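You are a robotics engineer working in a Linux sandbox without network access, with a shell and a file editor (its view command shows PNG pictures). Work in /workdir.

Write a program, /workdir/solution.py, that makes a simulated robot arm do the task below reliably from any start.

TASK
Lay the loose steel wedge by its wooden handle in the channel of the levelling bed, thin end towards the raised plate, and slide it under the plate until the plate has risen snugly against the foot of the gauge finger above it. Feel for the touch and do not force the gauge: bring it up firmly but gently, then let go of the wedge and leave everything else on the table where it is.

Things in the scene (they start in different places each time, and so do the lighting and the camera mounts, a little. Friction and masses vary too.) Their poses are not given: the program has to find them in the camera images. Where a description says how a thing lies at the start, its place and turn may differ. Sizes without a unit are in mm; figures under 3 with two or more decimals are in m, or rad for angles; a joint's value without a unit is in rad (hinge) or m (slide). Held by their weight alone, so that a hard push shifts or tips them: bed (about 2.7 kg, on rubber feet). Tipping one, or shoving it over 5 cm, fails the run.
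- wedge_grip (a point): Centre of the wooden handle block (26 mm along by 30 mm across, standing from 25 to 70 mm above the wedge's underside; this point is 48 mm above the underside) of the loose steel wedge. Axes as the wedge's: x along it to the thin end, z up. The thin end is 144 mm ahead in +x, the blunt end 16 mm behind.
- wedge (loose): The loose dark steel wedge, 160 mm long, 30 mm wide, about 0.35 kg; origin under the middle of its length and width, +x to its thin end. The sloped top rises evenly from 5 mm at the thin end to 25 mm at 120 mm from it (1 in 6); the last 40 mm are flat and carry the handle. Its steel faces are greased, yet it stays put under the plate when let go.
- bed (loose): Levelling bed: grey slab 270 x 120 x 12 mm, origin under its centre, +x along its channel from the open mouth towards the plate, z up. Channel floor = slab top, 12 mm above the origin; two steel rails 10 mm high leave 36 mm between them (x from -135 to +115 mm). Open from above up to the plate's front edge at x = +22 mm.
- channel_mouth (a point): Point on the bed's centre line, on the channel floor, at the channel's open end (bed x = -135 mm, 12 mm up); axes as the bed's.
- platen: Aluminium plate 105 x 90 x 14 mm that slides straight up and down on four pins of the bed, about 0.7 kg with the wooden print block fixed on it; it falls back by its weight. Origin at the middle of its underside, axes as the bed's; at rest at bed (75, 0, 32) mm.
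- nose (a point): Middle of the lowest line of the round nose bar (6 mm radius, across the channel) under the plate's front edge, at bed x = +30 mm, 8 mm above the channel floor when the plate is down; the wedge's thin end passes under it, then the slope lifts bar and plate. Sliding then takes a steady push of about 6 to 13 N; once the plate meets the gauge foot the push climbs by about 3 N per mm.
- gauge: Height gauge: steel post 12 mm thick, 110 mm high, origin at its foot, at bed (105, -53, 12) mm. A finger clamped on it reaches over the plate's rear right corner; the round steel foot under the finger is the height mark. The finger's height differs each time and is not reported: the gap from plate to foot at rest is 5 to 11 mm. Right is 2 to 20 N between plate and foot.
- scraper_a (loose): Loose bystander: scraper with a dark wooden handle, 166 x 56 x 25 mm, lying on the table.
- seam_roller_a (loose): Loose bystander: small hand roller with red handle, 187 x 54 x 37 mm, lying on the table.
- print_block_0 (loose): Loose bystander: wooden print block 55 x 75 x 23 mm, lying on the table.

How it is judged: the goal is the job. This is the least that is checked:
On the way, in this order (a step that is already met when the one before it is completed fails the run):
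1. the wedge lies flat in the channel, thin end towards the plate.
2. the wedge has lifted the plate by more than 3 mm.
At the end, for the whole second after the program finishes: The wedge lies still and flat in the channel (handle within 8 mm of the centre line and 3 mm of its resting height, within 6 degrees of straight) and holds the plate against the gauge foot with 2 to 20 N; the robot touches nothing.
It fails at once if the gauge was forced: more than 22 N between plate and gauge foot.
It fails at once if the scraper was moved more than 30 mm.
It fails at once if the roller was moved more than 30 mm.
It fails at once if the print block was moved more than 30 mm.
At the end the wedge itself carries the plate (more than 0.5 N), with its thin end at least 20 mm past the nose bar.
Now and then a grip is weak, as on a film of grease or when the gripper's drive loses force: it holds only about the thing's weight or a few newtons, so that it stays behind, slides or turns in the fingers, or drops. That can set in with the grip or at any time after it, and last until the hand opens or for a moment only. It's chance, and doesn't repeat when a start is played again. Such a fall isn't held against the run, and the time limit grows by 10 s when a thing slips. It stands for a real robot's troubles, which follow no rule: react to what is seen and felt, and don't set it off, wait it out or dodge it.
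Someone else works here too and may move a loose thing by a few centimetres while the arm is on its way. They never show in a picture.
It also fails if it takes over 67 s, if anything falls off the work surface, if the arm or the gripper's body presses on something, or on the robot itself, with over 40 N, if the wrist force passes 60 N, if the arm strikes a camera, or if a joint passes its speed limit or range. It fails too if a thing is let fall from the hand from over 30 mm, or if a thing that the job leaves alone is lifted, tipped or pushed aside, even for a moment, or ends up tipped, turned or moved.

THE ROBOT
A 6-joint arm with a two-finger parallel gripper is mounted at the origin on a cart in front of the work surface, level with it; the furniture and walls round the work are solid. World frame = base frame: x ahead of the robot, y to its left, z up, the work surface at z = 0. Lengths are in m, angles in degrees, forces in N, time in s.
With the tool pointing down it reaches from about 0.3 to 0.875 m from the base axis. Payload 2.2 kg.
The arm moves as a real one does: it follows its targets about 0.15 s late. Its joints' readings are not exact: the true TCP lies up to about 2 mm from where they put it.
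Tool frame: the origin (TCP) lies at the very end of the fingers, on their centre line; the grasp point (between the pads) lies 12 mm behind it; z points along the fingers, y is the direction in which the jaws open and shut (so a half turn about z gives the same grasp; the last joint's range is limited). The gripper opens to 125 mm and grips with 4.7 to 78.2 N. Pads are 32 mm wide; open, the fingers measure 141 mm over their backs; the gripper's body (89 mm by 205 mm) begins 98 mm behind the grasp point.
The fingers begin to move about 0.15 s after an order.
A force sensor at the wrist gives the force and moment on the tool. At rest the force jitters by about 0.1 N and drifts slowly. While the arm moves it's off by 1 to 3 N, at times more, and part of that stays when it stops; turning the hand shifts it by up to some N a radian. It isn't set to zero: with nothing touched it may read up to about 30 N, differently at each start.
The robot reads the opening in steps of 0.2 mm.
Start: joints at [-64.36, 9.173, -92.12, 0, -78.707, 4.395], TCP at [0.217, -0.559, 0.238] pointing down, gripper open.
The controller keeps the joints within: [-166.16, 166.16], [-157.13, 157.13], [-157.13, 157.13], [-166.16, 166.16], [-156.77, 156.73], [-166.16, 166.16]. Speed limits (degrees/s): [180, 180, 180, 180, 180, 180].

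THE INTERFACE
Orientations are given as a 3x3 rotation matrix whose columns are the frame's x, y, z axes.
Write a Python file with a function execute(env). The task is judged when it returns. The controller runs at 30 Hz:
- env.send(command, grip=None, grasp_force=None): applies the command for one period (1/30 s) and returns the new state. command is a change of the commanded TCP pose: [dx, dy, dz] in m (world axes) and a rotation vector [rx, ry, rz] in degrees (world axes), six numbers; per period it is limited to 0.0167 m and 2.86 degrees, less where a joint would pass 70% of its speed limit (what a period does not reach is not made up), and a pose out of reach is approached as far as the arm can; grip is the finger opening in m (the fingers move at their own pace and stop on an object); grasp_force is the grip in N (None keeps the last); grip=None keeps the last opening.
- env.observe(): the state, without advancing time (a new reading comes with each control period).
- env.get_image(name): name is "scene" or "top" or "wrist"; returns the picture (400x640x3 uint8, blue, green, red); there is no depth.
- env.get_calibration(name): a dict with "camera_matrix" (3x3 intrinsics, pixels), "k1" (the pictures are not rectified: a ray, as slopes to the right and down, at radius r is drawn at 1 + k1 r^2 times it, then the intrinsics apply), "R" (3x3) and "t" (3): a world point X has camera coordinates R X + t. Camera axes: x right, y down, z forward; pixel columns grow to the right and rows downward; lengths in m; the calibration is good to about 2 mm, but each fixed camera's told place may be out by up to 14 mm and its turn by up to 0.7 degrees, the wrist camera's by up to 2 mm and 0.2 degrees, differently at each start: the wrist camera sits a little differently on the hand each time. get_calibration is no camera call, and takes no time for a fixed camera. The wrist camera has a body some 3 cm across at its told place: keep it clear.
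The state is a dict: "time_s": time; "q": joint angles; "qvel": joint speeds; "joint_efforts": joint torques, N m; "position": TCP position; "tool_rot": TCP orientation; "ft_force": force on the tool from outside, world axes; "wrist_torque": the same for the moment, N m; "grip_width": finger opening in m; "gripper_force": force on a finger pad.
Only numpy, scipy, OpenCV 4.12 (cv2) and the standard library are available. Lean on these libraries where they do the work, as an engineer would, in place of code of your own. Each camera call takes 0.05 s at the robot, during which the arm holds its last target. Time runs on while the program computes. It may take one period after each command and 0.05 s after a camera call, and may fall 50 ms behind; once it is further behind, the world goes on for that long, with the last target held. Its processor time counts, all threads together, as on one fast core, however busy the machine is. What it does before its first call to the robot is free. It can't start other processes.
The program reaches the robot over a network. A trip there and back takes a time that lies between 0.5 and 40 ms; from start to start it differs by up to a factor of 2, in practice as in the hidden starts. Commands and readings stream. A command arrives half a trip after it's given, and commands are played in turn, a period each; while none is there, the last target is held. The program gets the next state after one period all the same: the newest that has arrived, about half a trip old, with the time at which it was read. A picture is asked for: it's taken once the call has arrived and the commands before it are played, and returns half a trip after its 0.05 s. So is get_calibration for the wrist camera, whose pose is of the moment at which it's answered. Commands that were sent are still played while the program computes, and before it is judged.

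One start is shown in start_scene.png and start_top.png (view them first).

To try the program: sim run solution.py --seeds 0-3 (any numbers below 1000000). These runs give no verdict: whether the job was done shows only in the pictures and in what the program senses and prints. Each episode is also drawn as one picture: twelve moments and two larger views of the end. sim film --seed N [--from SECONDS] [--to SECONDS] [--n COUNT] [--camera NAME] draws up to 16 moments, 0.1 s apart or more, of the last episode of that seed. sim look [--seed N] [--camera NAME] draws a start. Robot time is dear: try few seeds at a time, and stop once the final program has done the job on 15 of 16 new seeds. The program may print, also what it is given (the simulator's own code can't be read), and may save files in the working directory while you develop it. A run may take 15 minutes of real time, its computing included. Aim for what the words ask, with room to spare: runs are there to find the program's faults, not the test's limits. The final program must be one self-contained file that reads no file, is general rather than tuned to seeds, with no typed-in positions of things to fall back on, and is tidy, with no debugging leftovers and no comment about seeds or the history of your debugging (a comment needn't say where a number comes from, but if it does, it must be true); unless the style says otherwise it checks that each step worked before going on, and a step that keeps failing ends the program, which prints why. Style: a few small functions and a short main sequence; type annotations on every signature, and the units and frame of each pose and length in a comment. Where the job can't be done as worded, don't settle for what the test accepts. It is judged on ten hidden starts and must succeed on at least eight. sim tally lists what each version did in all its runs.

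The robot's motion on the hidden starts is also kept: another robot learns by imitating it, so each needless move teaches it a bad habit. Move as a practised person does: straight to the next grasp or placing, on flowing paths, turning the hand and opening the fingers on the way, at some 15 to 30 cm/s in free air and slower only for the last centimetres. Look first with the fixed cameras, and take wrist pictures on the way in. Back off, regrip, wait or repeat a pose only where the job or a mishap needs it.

View /workdir/start_scene.png

View /workdir/start_top.png

```bash
cd /workdir; ls -la; sim --help; sim run --help; sim look --help; sim film --help; nproc; python3 -c "import cv2,scipy,numpy;print(cv2.__version__,scipy.__version__,numpy.__version__)"; python3 -c "import matplotlib"
```

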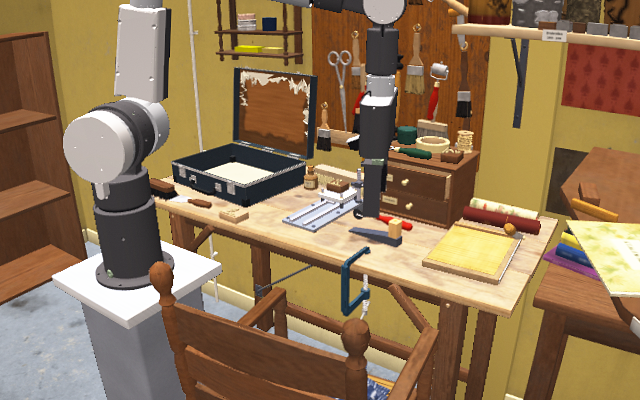

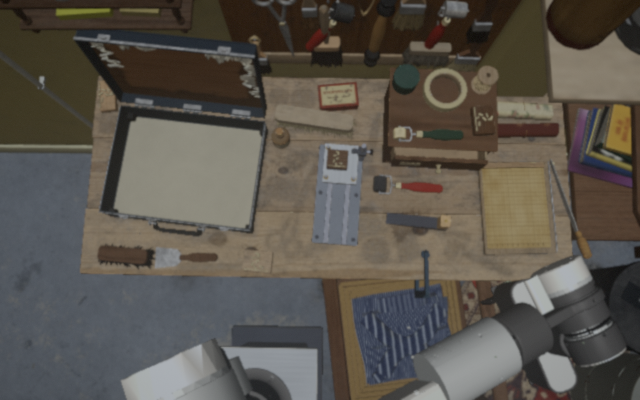

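```text
total 712
drwxr-xr-x  3 agent agent   4096 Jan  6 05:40 .
drwxr-xr-x 23 root  root    4096 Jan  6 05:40 ..
drwxr-xr-x  2 agent agent   4096 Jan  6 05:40 pics
-rw-r--r--  1 agent agent 402967 Jan  1  1970 start_scene.png
-rw-r--r--  1 agent agent 310160 Jan  1  1970 start_top.png
usage: sim [-h] {run,look,film,tally} ...

positional arguments:
  {run,look,film,tally}

options:
  -h, --help            show this help message and exit
usage: sim run [-h] [--seeds SEEDS] [--film] program

positional arguments:
  program

options:
  -h, --help     show this help message and exit
  --seeds SEEDS
  --film
usage: sim look [-h] [--seed SEED] [--camera CAMERA]

options:
  -h, --help       show this help message and exit
  --seed SEED
  --camera CAMERA
usage: sim film [-h] [--seed SEED] [--from START] [--to STOP] [--n N]
                [--camera CAMERA]

options:
  -h, --help       show this help message and exit
  --seed SEED
  --from START
  --to STOP
  --n N
  --camera CAMERA
4
4.12.0 1.16.1 2.3.5
Traceback (most recent call last):
  File "<string>", line 1, in <module>
    import matplotlib
ModuleNotFoundError: No module named 'matplotlib'
```

```bash
cd /workdir; for s in 0 1 2 3 4 5 6 7; do sim look --seed $s --camera top; done; sim look --seed 0 --camera wrist; ls pics; sim tally
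```

```text
picture: /workdir/pics/look_1.png
picture: /workdir/pics/look_2.png
picture: /workdir/pics/look_3.png
picture: /workdir/pics/look_4.png
picture: /workdir/pics/look_5.png
picture: /workdir/pics/look_6.png
picture: /workdir/pics/look_7.png
picture: /workdir/pics/look_8.png
picture: /workdir/pics/look_9.png
look_1.png
look_2.png
look_3.png
look_4.png
look_5.png
look_6.png
look_7.png
look_8.png
look_9.png
no runs yet
```

```bash
cd /workdir; mkdir -p dev; python3 -c "
import cv2,numpy as np
I=[cv2.imread(f'pics/look_{i}.png') for i in range(1,10)]
print(I[0].shape)
cv2.imwrite('dev/m.png',np.vstack([np.hstack(I[i:i+3]) for i in (0,3,6)]))"
```

View /workdir/dev/m.png

```text
(400, 640, 3)
```

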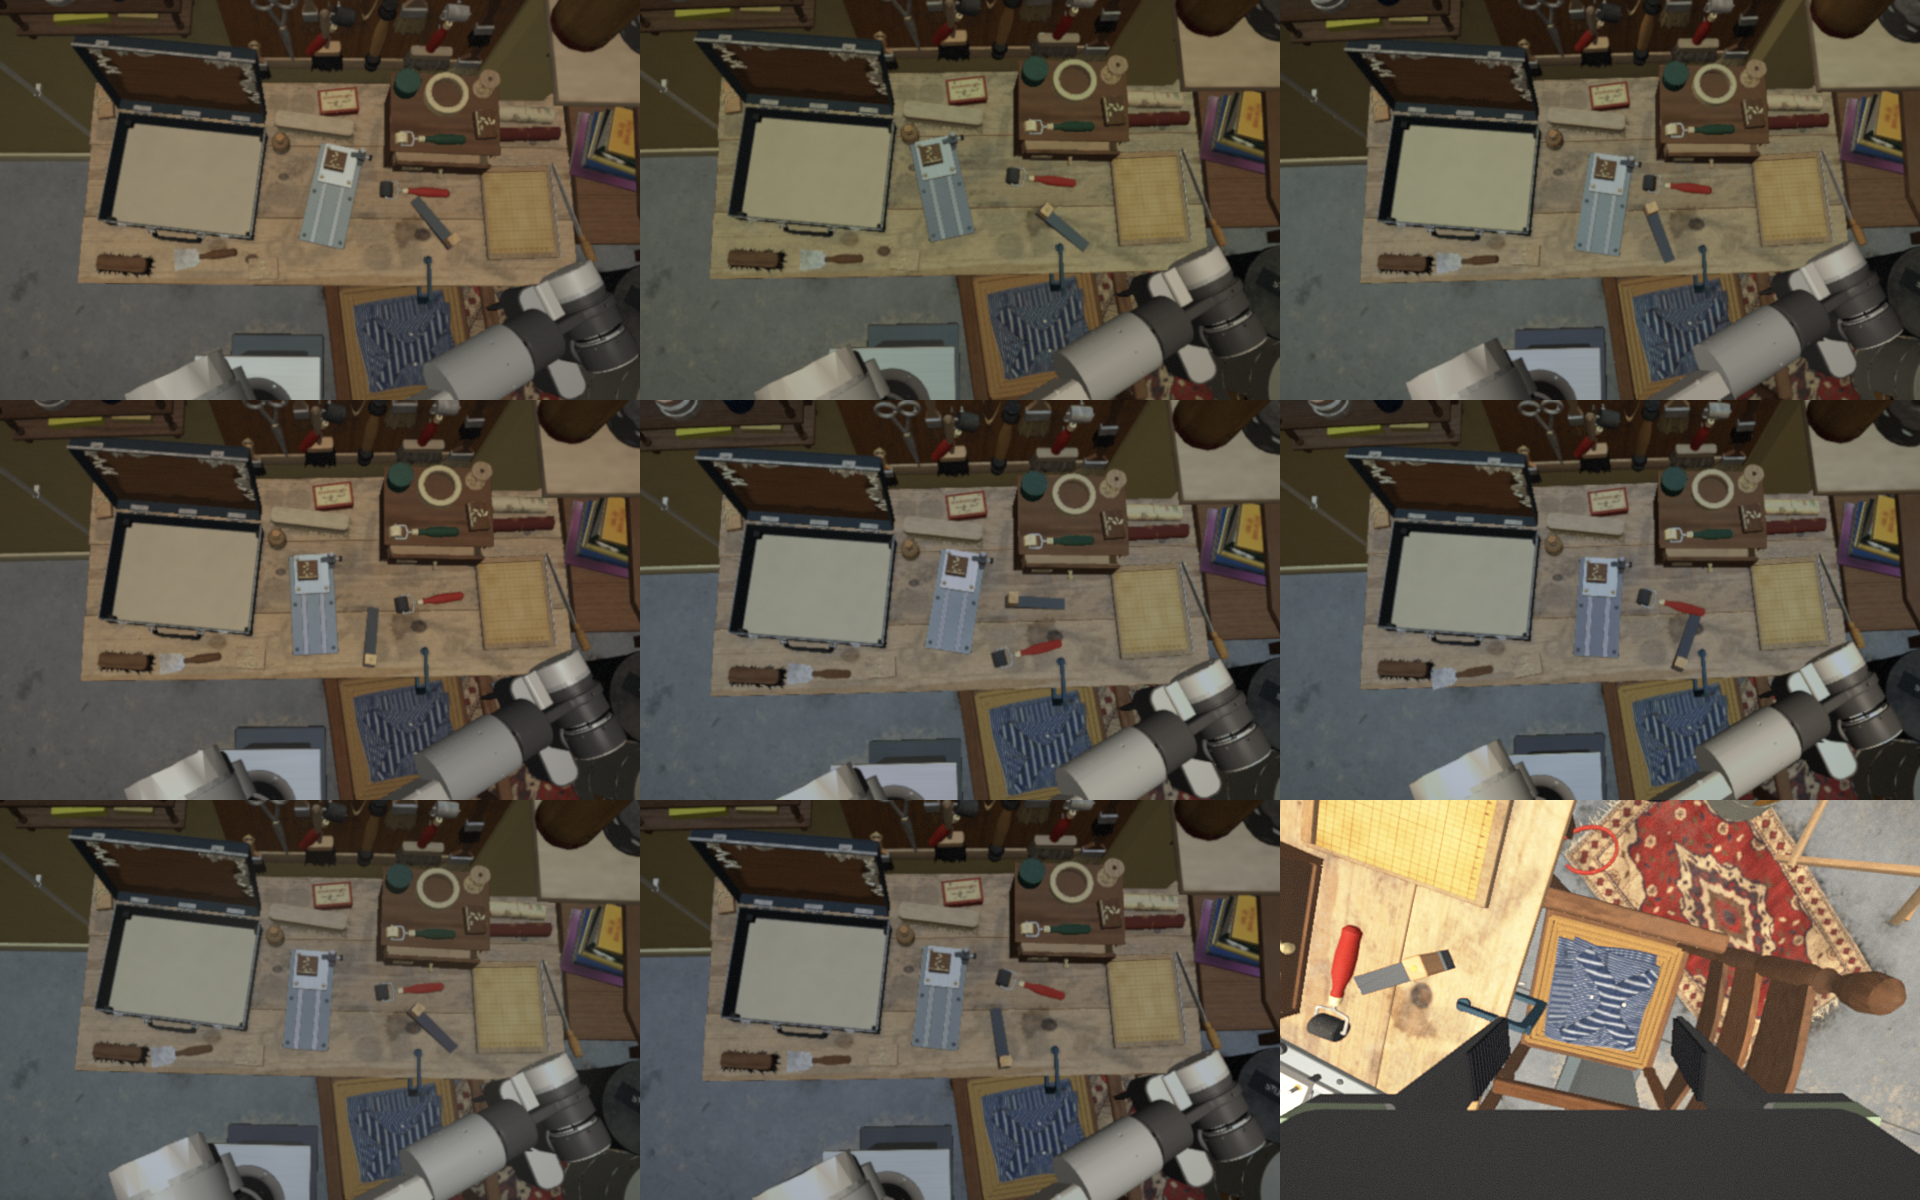

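```bash
cd /workdir; cat > dev/p0.py <<'E'
import numpy as np, pickle, cv2
def execute(env):
    np.set_printoptions(precision=4,suppress=True)
    s=env.observe(); print(s)
    d={}
    for n in ("top","scene","wrist"):
        c=env.get_calibration(n); d[n]=(env.get_image(n),c); print(n,c, -np.array(c['R']).T@c['t'], env.observe()['time_s'])
    R=np.array(c['R']);p=-R.T@c['t']; T=np.array(s['tool_rot'])
    print(T.T@(p-s['position']), T.T@R.T)
    pickle.dump((d,s),open('/workdir/dev/p0.pkl','wb'))
E
sim run dev/p0.py --seeds 0; ls dev pics
```

```text
seed 0: ran (1.47 s)
  peaks (forces smoothed over 0.04 s; joint_speed as a share of its limit): {'wrist_N': 0.83, 'joint_speed': 0.0}
  printed:
    {'time_s': 0.0, 'q': array([-64.3571,   9.5272, -92.6881,   0.1347, -78.7117,   4.3919]), 'qvel': array([ 0.0125,  0.3544, -0.7349,  0.051 , -0.2377, -0.0036]), 'joint_efforts': array([  0.0153, -39.7267,  29.9221,  -1.8078,  -0.1141,   0.0076]), 'position': array([ 0.2158, -0.5537,  0.2294]), 'tool_rot': array([[ 0.362 , -0.9322, -0.0049],
           [-0.932 , -0.362 ,  0.0156],
           [-0.0163, -0.0011, -0.9999]]), 'ft_force': array([  3.7797,   7.3101, -12.2474]), 'wrist_torque': array([ 0.2308, -0.0135,  0.0641]), 'gripper_force': 0.0, 'grip_width': 0.12509499999999998}
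    top {'camera_matrix': array([[527.8543,   0.    , 316.7197],
           [  0.    , 527.8543, 203.216 ],
           [  0.    ,   0.    ,   1.    ]]), 'k1': -0.05095404617934825, 'R': array([[-0.0031, -1.    ,  0.0017],
           [-0.9818,  0.0027, -0.1899],
           [ 0.1899, -0.0023, -0.9818]]), 't': array([-0.1484,  0.5438,  1.3072])} [ 0.2853 -0.1469  1.387 ] 0.0583
    scene {'camera_matrix': array([[513.3139,   0.    , 316.3767],
           [  0.    , 513.3139, 197.2583],
           [  0.    ,   0.    ,   1.    ]]), 'k1': -0.1639393240808395, 'R': array([[ 0.5635, -0.8253, -0.0364],
           [-0.3289, -0.1837, -0.9263],
           [ 0.7578,  0.534 , -0.3749]]), 't': array([-0.4409,  0.1931,  1.269 ])} [-0.6497 -1.0061  0.6386] 0.1167
    wrist {'camera_matrix': array([[281.4225,   0.    , 320.1618],
           [  0.    , 281.4225, 199.3617],
           [  0.    ,   0.    ,   1.    ]]), 'k1': -0.012682950084956552, 'R': array([[-0.9319, -0.3627, -0.0006],
           [-0.3505,  0.9   ,  0.2591],
           [-0.0934,  0.2417, -0.9658]]), 't': array([-0.008 ,  0.5392,  0.5927])} [ 0.2369 -0.6315  0.4327] 0.175
    [ 0.0768  0.0083 -0.2046] [[ 0.0007 -0.9699 -0.2433]
     [ 1.      0.0006  0.0006]
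     [-0.0005 -0.2433  0.9699]]
1 run
dev:
m.png
p0.pkl
p0.py

pics:
look_1.png
look_2.png
look_3.png
look_4.png
look_5.png
look_6.png
look_7.png
look_8.png
look_9.png
```

```bash
cd /workdir; cat > dev/g.py <<'E'
import pickle,cv2,numpy as np
d,s=pickle.load(open('dev/p0.pkl','rb'))
def proj(c,X):
    P=X@np.array(c['R']).T+c['t']; u=P[...,:2]/P[...,2:]; u=u*(1+c['k1']*(u**2).sum(-1,keepdims=True)); K=c['camera_matrix']
    return u*K[0,0]+K[:2,2]
im,c=d['top']
xs=np.arange(1.0,0.2,-.001); ys=np.arange(0.4,-0.8,-.001)
X=np.stack([*np.meshgrid(xs,ys,indexing='ij'),np.zeros((len(xs),len(ys)))],-1)
uv=proj(c,X).astype(np.float32)
o=cv2.convertScaleAbs(cv2.remap(im,uv,None,cv2.INTER_CUBIC),alpha=1.7)
for i in range(0,800,100): cv2.line(o,(0,i),(1200,i),(0,255,0),1); cv2.putText(o,'%.1f'%xs[i],(0,i+12),0,.5,(0,255,0))
for i in range(0,1200,100): cv2.line(o,(i,0),(i,800),(0,255,0),1); cv2.putText(o,'%.1f'%ys[i],(i,790),0,.5,(0,255,0))
cv2.imwrite('dev/a.png',o)
cv2.imwrite('dev/b.png',cv2.resize(d['scene'][0][100:330,200:560],None,fx=4,fy=4,interpolation=cv2.INTER_CUBIC))
E
python3 dev/g.py
```

View /workdir/dev/a.png

View /workdir/dev/b.png

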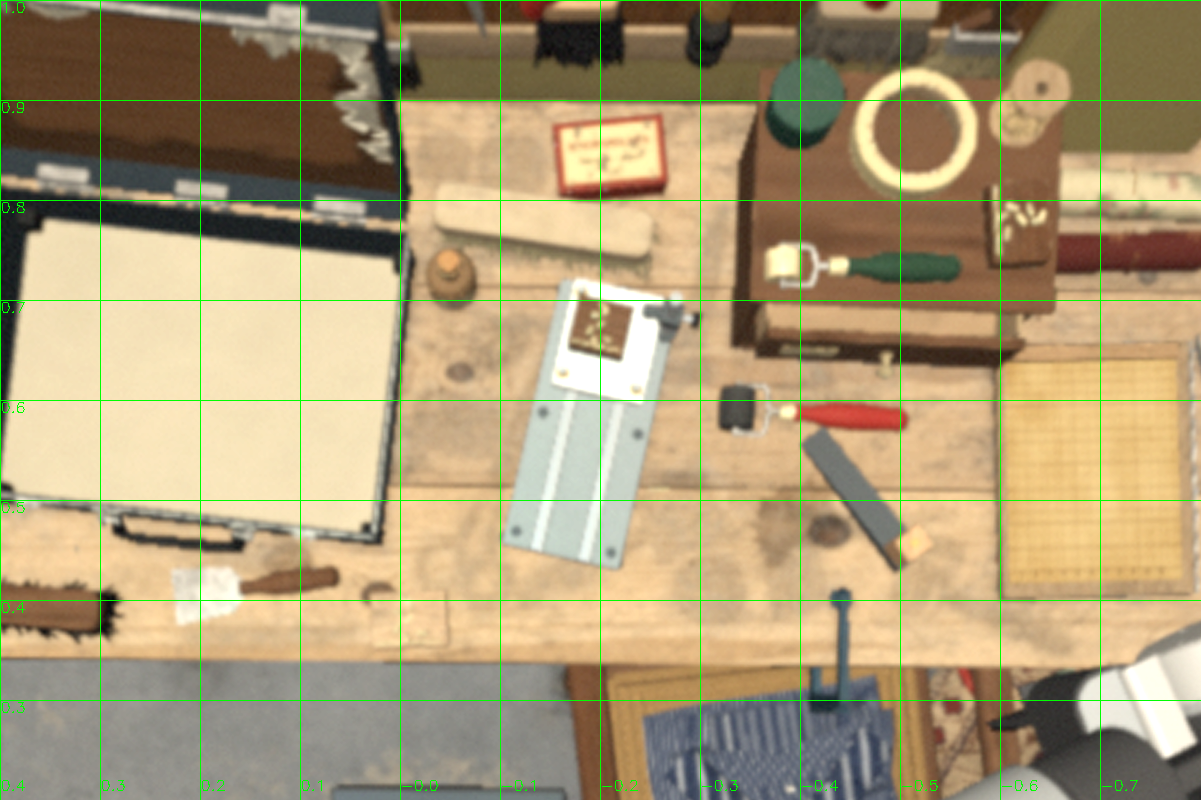

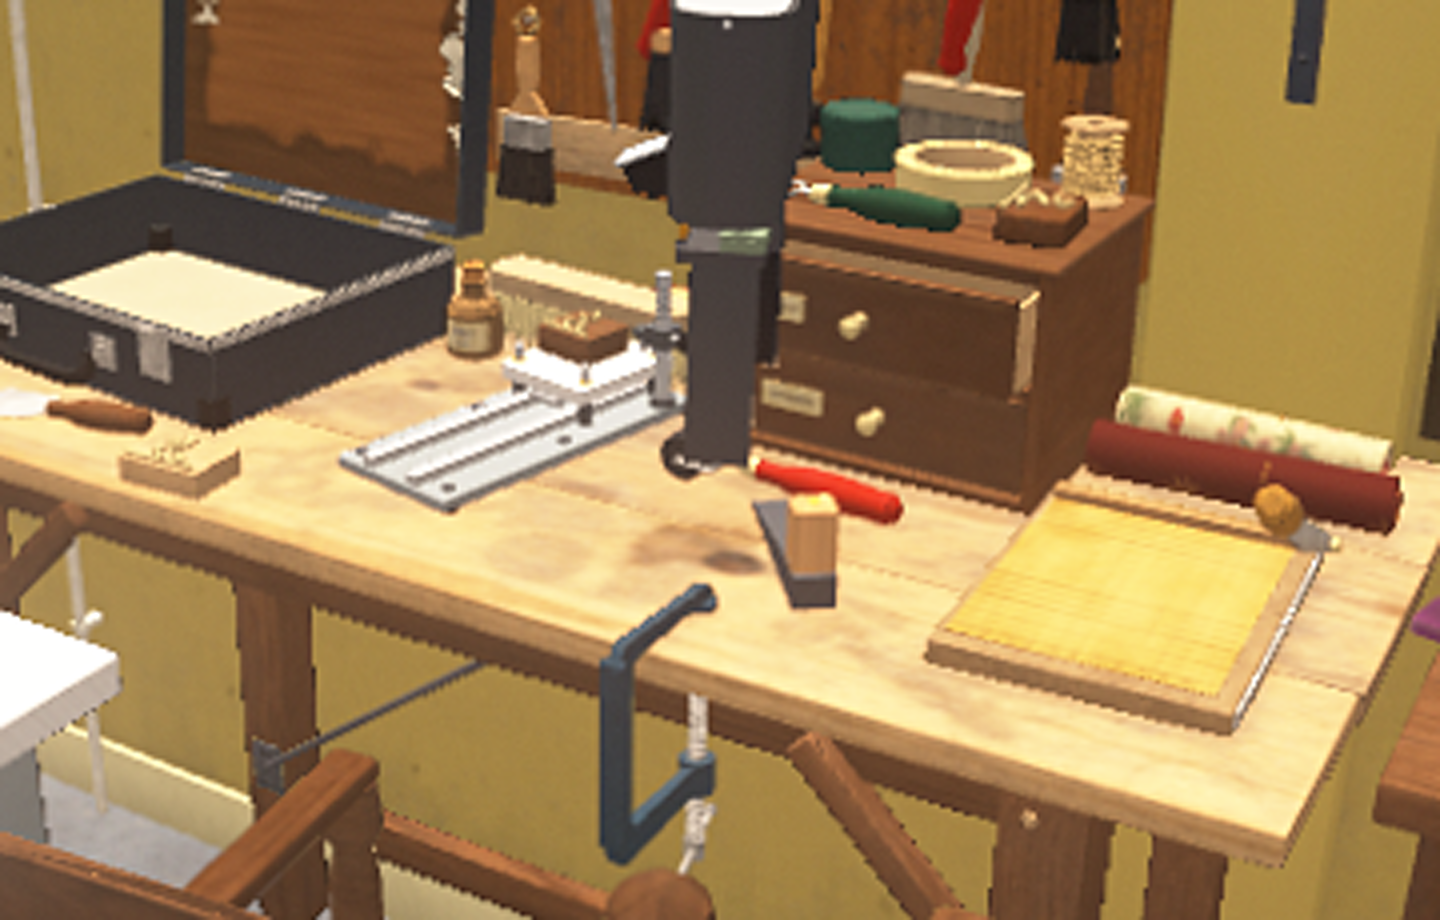

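```bash
cd /workdir; cat > dev/p1.py <<'E'
import numpy as np, pickle, cv2
def execute(env):
    np.set_printoptions(precision=4,suppress=True,linewidth=200)
    L=[];P=[];cmd=np.array([0.217,-0.559,0.238,-68.755])
    def pic(n='wrist',cal=True):
        a=env.observe();im=env.get_image(n);b=env.observe();c=env.get_calibration(n) if cal else None
        P.append((n,im,c,a,b,env.observe()))
    def go(g,T,every=0,grip=None):
        nonlocal cmd
        a=cmd.copy();N=int(T*30)
        for i in range(1,N+21):
            u=min(i/N,1);u=u*u*(3-2*u);n=a+(np.array(g)-a)*u;d=n-cmd;cmd=n
            s=env.send([*d[:3],0,0,d[3]],grip);L.append((cmd,s))
            if every and i%every==0 and i<N: pic(cal=False)
        print(s['time_s'],cmd,s['position']-cmd[:3],s['tool_rot'][:,2],s['q'],s['ft_force'],s['wrist_torque']); pic()
    pic('top');pic()
    go([.46,-.48,.15,-50],1.6,10,.06)
    go([.46,-.48,.09,-50],.6)
    go([.46,-.17,.10,-100],1.6,10,.026);pic('top');pic('scene')
    go([.46,-.17,.06,-100],.6)
    pickle.dump((L,P),open('/workdir/dev/p1.pkl','wb'))
E
sim run dev/p1.py --seeds 0; python3 -c "
import pickle,cv2,numpy as np
np.set_printoptions(precision=4,suppress=True,linewidth=200)
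L,P=pickle.load(open('dev/p1.pkl','rb'))
for c,s in L[:75:2]: print('%.3f'%s['time_s'],c,s['position']-c[:3],s['ft_force'])
for p in P: print(p[0],[x['time_s'] for x in p[3:]])
I=[p[1] for p in P if p[0]=='wrist'][1:]
cv2.imwrite('dev/m.png',np.vstack([np.hstack(I[i:i+3]) for i in (0,3,6,9)]))"
```

View /workdir/dev/m.png

```text
seed 0: ran (9.37 s)
  peaks (forces smoothed over 0.04 s; joint_speed as a share of its limit): {'wrist_N': 3.1, 'joint_speed': 0.39}
  printed:
    2.625 [  0.46  -0.48   0.15 -50.  ] [ 0.0002 -0.0004  0.0006] [-0.0002 -0.0001 -1.    ] [-42.2595  21.3583 -87.0565  -0.0097 -71.5891   7.7571] [  1.3228   7.3253 -12.8575] [0.2449 0.0833 0.0616]
    3.9583 [  0.46  -0.48   0.09 -50.  ] [ 0.0006 -0.0004  0.0009] [ 0.0004 -0.0005 -1.    ] [-42.2408  24.4391 -89.7669  -0.0095 -65.7575   7.7567] [  1.3819   7.4537 -12.751 ] [0.2371 0.0909 0.0757]
    6.55 [   0.46   -0.17    0.1  -100.  ] [ 0.0006 -0.0005  0.0007] [ 0.0007 -0.     -1.    ] [ -14.9518    0.6996 -116.5841    0.0117  -62.6766   85.0834] [  6.8856   5.6349 -12.8458] [ 0.2753 -0.103   0.0832]
    8.0 [   0.46   -0.17    0.06 -100.  ] [ 0.0005 -0.0002  0.0007] [ 0.0003 -0.0001 -1.    ] [ -14.9144    3.8578 -118.1674    0.0002  -57.9579   85.0828] [  6.9617   5.9295 -12.7709] [ 0.288  -0.0918  0.0893]
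seed 0 drawn, picture: /workdir/pics/film_2_0.png
1 run
0.150 [  0.2173  -0.5589   0.2379 -68.7309] [-0.0015  0.0052 -0.0085] [  3.8223   7.44   -12.2549]
0.217 [  0.2197  -0.5581   0.237  -68.5444] [-0.004   0.0046 -0.0079] [  3.3594   7.7022 -12.7364]
0.283 [  0.2244  -0.5566   0.2353 -68.1869] [-0.0086  0.0032 -0.0063] [  2.9876   6.7215 -12.9876]
0.350 [  0.231   -0.5544   0.2329 -67.6747] [-0.0131  0.001  -0.0034] [  2.5263   8.5889 -12.1324]
0.417 [  0.2394  -0.5517   0.2299 -67.0242] [-0.0166 -0.0019  0.0004] [  1.8896   6.9942 -12.5627]
0.542 [  0.2494  -0.5485   0.2263 -66.2516] [-0.0123 -0.0029  0.0035] [  4.0829   7.5918 -13.8604]
0.608 [  0.2608  -0.5448   0.2221 -65.3731] [-0.0178 -0.0049  0.0061] [  2.0823   8.1199 -12.7274]
0.675 [  0.2734  -0.5407   0.2176 -64.4051] [-0.0234 -0.008   0.0091] [  0.168    6.9812 -11.5757]
0.742 [  0.2869  -0.5363   0.2127 -63.3638] [-0.0262 -0.0095  0.0108] [  0.8502   6.6517 -12.4499]
0.808 [  0.3011  -0.5317   0.2076 -62.2656] [-0.0285 -0.0104  0.0116] [  1.0194   6.8732 -12.8357]
0.933 [  0.3158  -0.5269   0.2022 -61.1266] [-0.0186 -0.0061  0.007 ] [  4.7854   7.3873 -14.6672]
1.000 [  0.3309  -0.522    0.1967 -59.9633] [-0.0253 -0.0069  0.0082] [  2.2939   8.7068 -14.2102]
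1.067 [  0.3461  -0.517    0.1913 -58.7917] [-0.0304 -0.0101  0.0109] [  0.5191   8.1265 -12.1024]
1.133 [  0.3612  -0.5121   0.1858 -57.6284] [-0.0314 -0.011   0.0123] [  3.3047   8.2901 -12.5091]
1.200 [  0.3759  -0.5073   0.1804 -56.4894] [-0.032  -0.0112  0.0122] [  3.0607   8.5056 -13.1652]
1.325 [  0.3901  -0.5027   0.1753 -55.3912] [-0.0191 -0.0064  0.007 ] [  3.5162   8.097  -13.7712]
1.392 [  0.4036  -0.4983   0.1704 -54.3499] [-0.0238 -0.007   0.008 ] [  1.4745   9.3255 -13.6592]
1.458 [  0.4162  -0.4942   0.1659 -53.3819] [-0.0267 -0.0093  0.0099] [  0.5549   6.2444 -13.0406]
1.525 [  0.4276  -0.4905   0.1617 -52.5034] [-0.0254 -0.0093  0.0103] [  1.4321   8.4523 -12.1314]
1.592 [  0.4376  -0.4873   0.1581 -51.7308] [-0.0235 -0.0085  0.0093] [  1.4173   8.4484 -12.1075]
1.725 [  0.446   -0.4846   0.1551 -51.0803] [-0.011  -0.0036  0.0039] [  4.1524   8.7361 -13.8064]
1.792 [  0.4526  -0.4824   0.1527 -50.5681] [-0.0125 -0.0036  0.0041] [  0.5382   8.5417 -13.5365]
1.858 [  0.4573  -0.4809   0.151  -50.2106] [-0.0119 -0.0044  0.0047] [  1.6422   6.0013 -12.7723]
1.925 [  0.4597  -0.4801   0.1501 -50.0241] [-0.0081 -0.0034  0.0039] [  3.0285   8.0506 -12.7225]
1.992 [  0.46  -0.48   0.15 -50.  ] [-0.0041 -0.0018  0.0021] [  2.1669   8.0684 -12.8957]
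2.058 [  0.46  -0.48   0.15 -50.  ] [-0.0017 -0.0007  0.0009] [  1.9971   7.8623 -13.119 ]
2.125 [  0.46  -0.48   0.15 -50.  ] [-0.0006 -0.0004  0.0005] [  1.1793   7.6961 -13.1041]
2.192 [  0.46  -0.48   0.15 -50.  ] [-0.0002 -0.0006  0.0007] [  1.0441   7.4847 -13.0558]
2.258 [  0.46  -0.48   0.15 -50.  ] [-0.     -0.0006  0.0009] [  1.3038   7.6036 -12.8006]
2.325 [  0.46  -0.48   0.15 -50.  ] [ 0.     -0.0007  0.0009] [  1.1725   7.4895 -12.9082]
2.392 [  0.46  -0.48   0.15 -50.  ] [ 0.0001 -0.0006  0.0008] [  1.1467   7.4966 -13.2059]
2.458 [  0.46  -0.48   0.15 -50.  ] [ 0.0001 -0.0005  0.0008] [  1.3219   7.5272 -12.9481]
2.525 [  0.46  -0.48   0.15 -50.  ] [ 0.0001 -0.0004  0.0006] [  0.9887   7.4524 -12.9086]
2.592 [  0.46  -0.48   0.15 -50.  ] [ 0.0002 -0.0004  0.0005] [  1.146    7.5423 -13.0072]
2.725 [  0.46    -0.48     0.1495 -50.    ] [ 0.0003 -0.0003  0.001 ] [  1.2064   7.6011 -13.1902]
2.792 [  0.46    -0.48     0.1456 -50.    ] [ 0.0004 -0.0003  0.0049] [  1.1833   7.8497 -13.0593]
2.858 [  0.46    -0.48     0.1387 -50.    ] [ 0.0012 -0.001   0.0113] [  1.0131   7.4674 -12.0954]
2.925 [  0.46    -0.48     0.1298 -50.    ] [ 0.0025 -0.0022  0.018 ] [  2.5323   6.9778 -11.341 ]
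top [0.0, 0.0583, 0.0583]
wrist [0.0583, 0.1167, 0.1167]
wrist [0.45, 0.5083, 0.5083]
wrist [0.8417, 0.9, 0.9]
wrist [1.2333, 1.2917, 1.2917]
wrist [1.625, 1.6917, 1.6917]
wrist [2.625, 2.6917, 2.6917]
wrist [3.9583, 4.0167, 4.025]
wrist [4.3583, 4.425, 4.425]
wrist [4.7583, 4.825, 4.825]
wrist [5.1583, 5.225, 5.225]
wrist [5.5583, 5.6167, 5.6167]
wrist [6.55, 6.6083, 6.6167]
top [6.6167, 6.675, 6.675]
scene [6.675, 6.7333, 6.7333]
wrist [8.0, 8.0583, 8.0667]
```

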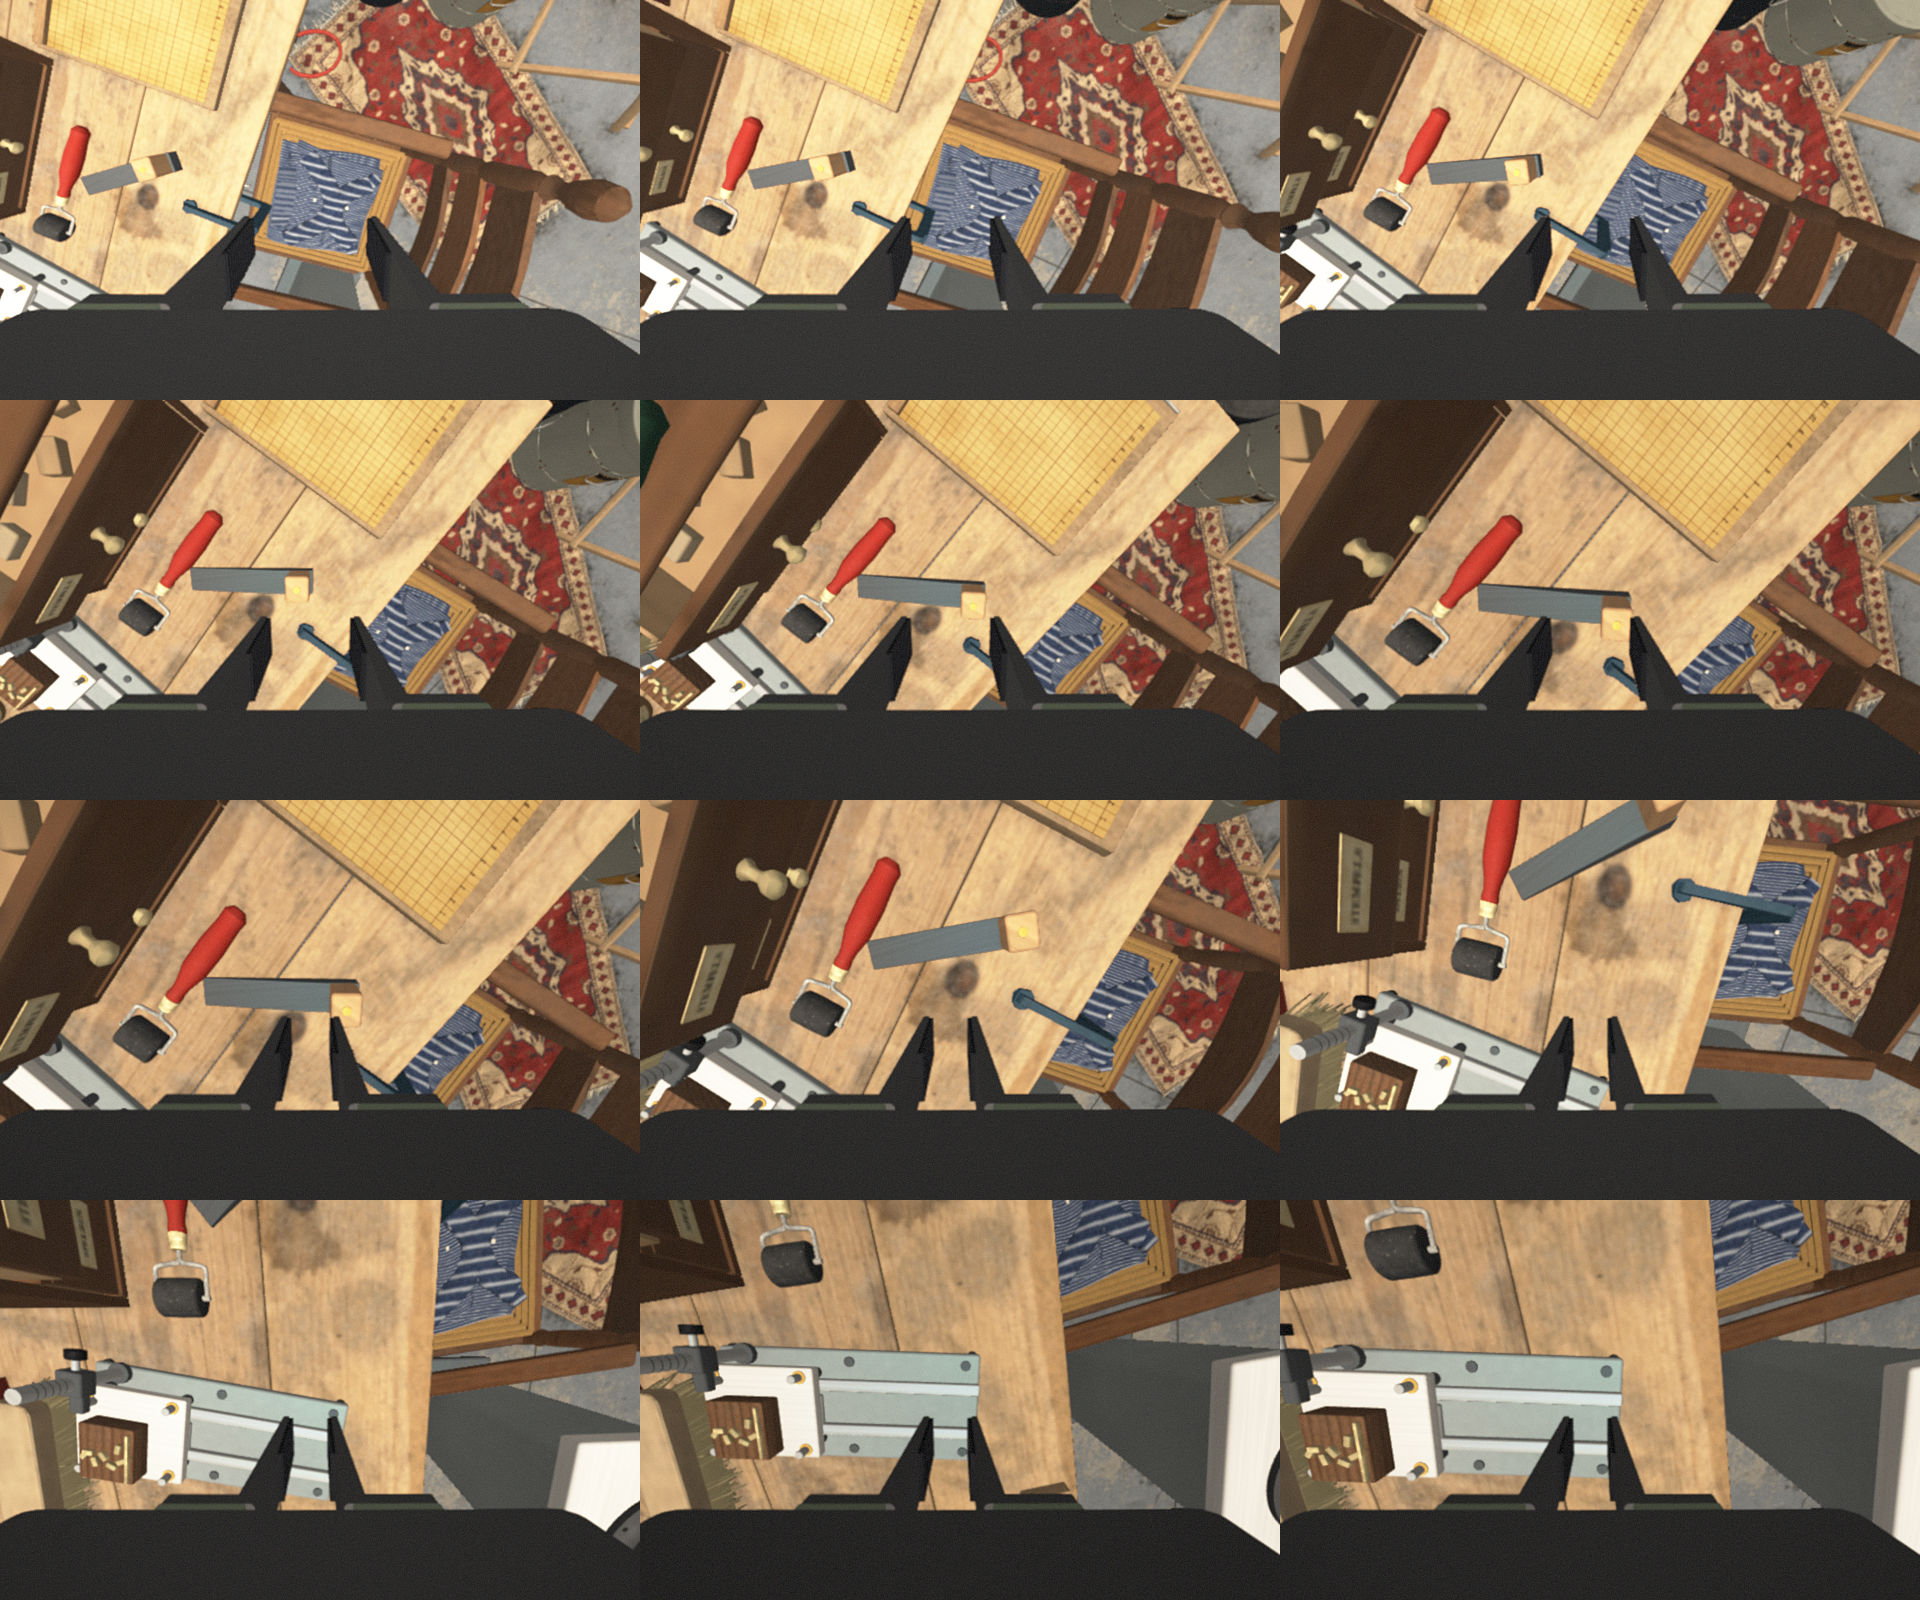

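```bash
cd /workdir; mkdir -p dev/top; for s in $(seq 0 47); do f=$(sim look --seed $s --camera top | cut -d' ' -f2); mv $f dev/top/$s.png; done
cat > dev/g2.py <<'E'
import pickle,cv2,numpy as np
np.set_printoptions(precision=4,suppress=True,linewidth=200)
d,s=pickle.load(open('dev/p0.pkl','rb'))
def ray(c,u):
    v=cv2.undistortPoints(np.array([[u]],float),c['camera_matrix'],np.array([c['k1'],0,0,0]))[0,0]
    return -c['R'].T@c['t'],c['R'].T@[*v,1]
def at(c,u,z):
    o,r=ray(c,u);return o+r*(z-o[2])/r[2]
c=d['scene'][1];print(at(c,(455.5,227.5),0), 'wedge heel',at(c,(200+794/4,100+606/4),0))
for z in(.13,.14,.15,.16,.17): print(at(c,(464.5,168),z),at(d['top'][1],(499,154),z))
I=[cv2.convertScaleAbs(cv2.imread(f'dev/top/{i}.png')[120:300,270:510],alpha=1.6) for i in range(48)]
for i,m in enumerate(I): cv2.putText(m,str(i),(0,175),0,.6,(0,255,0),2)
cv2.imwrite('dev/m.png',np.vstack([np.hstack(I[i:i+8]) for i in range(0,48,8)]))
L,P=pickle.load(open('dev/p1.pkl','rb'))
cv2.imwrite('dev/a.png',cv2.resize(P[-1][1][110:320,0:380],None,fx=4,fy=4,interpolation=cv2.INTER_CUBIC))
for n,im,c,a,b,e in P:
    if n=='wrist' and c: T=e['tool_rot'];print(T.T@(-c['R'].T@c['t']-e['position']),(T.T@c['R'].T)[:,2])
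E
python3 dev/g2.py
```

View /workdir/dev/m.png

View /workdir/dev/a.png

```text
[ 0.6457 -0.5761  0.    ] wedge heel [ 0.4343 -0.4976  0.    ]
[ 0.7932 -0.542   0.13  ] [ 0.6518 -0.6037  0.13  ]
[ 0.7648 -0.5511  0.14  ] [ 0.6489 -0.6001  0.14  ]
[ 0.7365 -0.5602  0.15  ] [ 0.646  -0.5964  0.15  ]
[ 0.7081 -0.5693  0.16  ] [ 0.6431 -0.5928  0.16  ]
[ 0.6797 -0.5785  0.17  ] [ 0.6401 -0.5892  0.17  ]
[ 0.0769  0.0082 -0.2049] [-0.2428  0.0006  0.9701]
[ 0.0769  0.0083 -0.2049] [-0.2428  0.0006  0.9701]
[ 0.0769  0.0083 -0.2049] [-0.2427  0.0006  0.9701]
[ 0.0769  0.0083 -0.2049] [-0.2428  0.0006  0.9701]
[ 0.0769  0.0083 -0.2049] [-0.2428  0.0007  0.9701]
```

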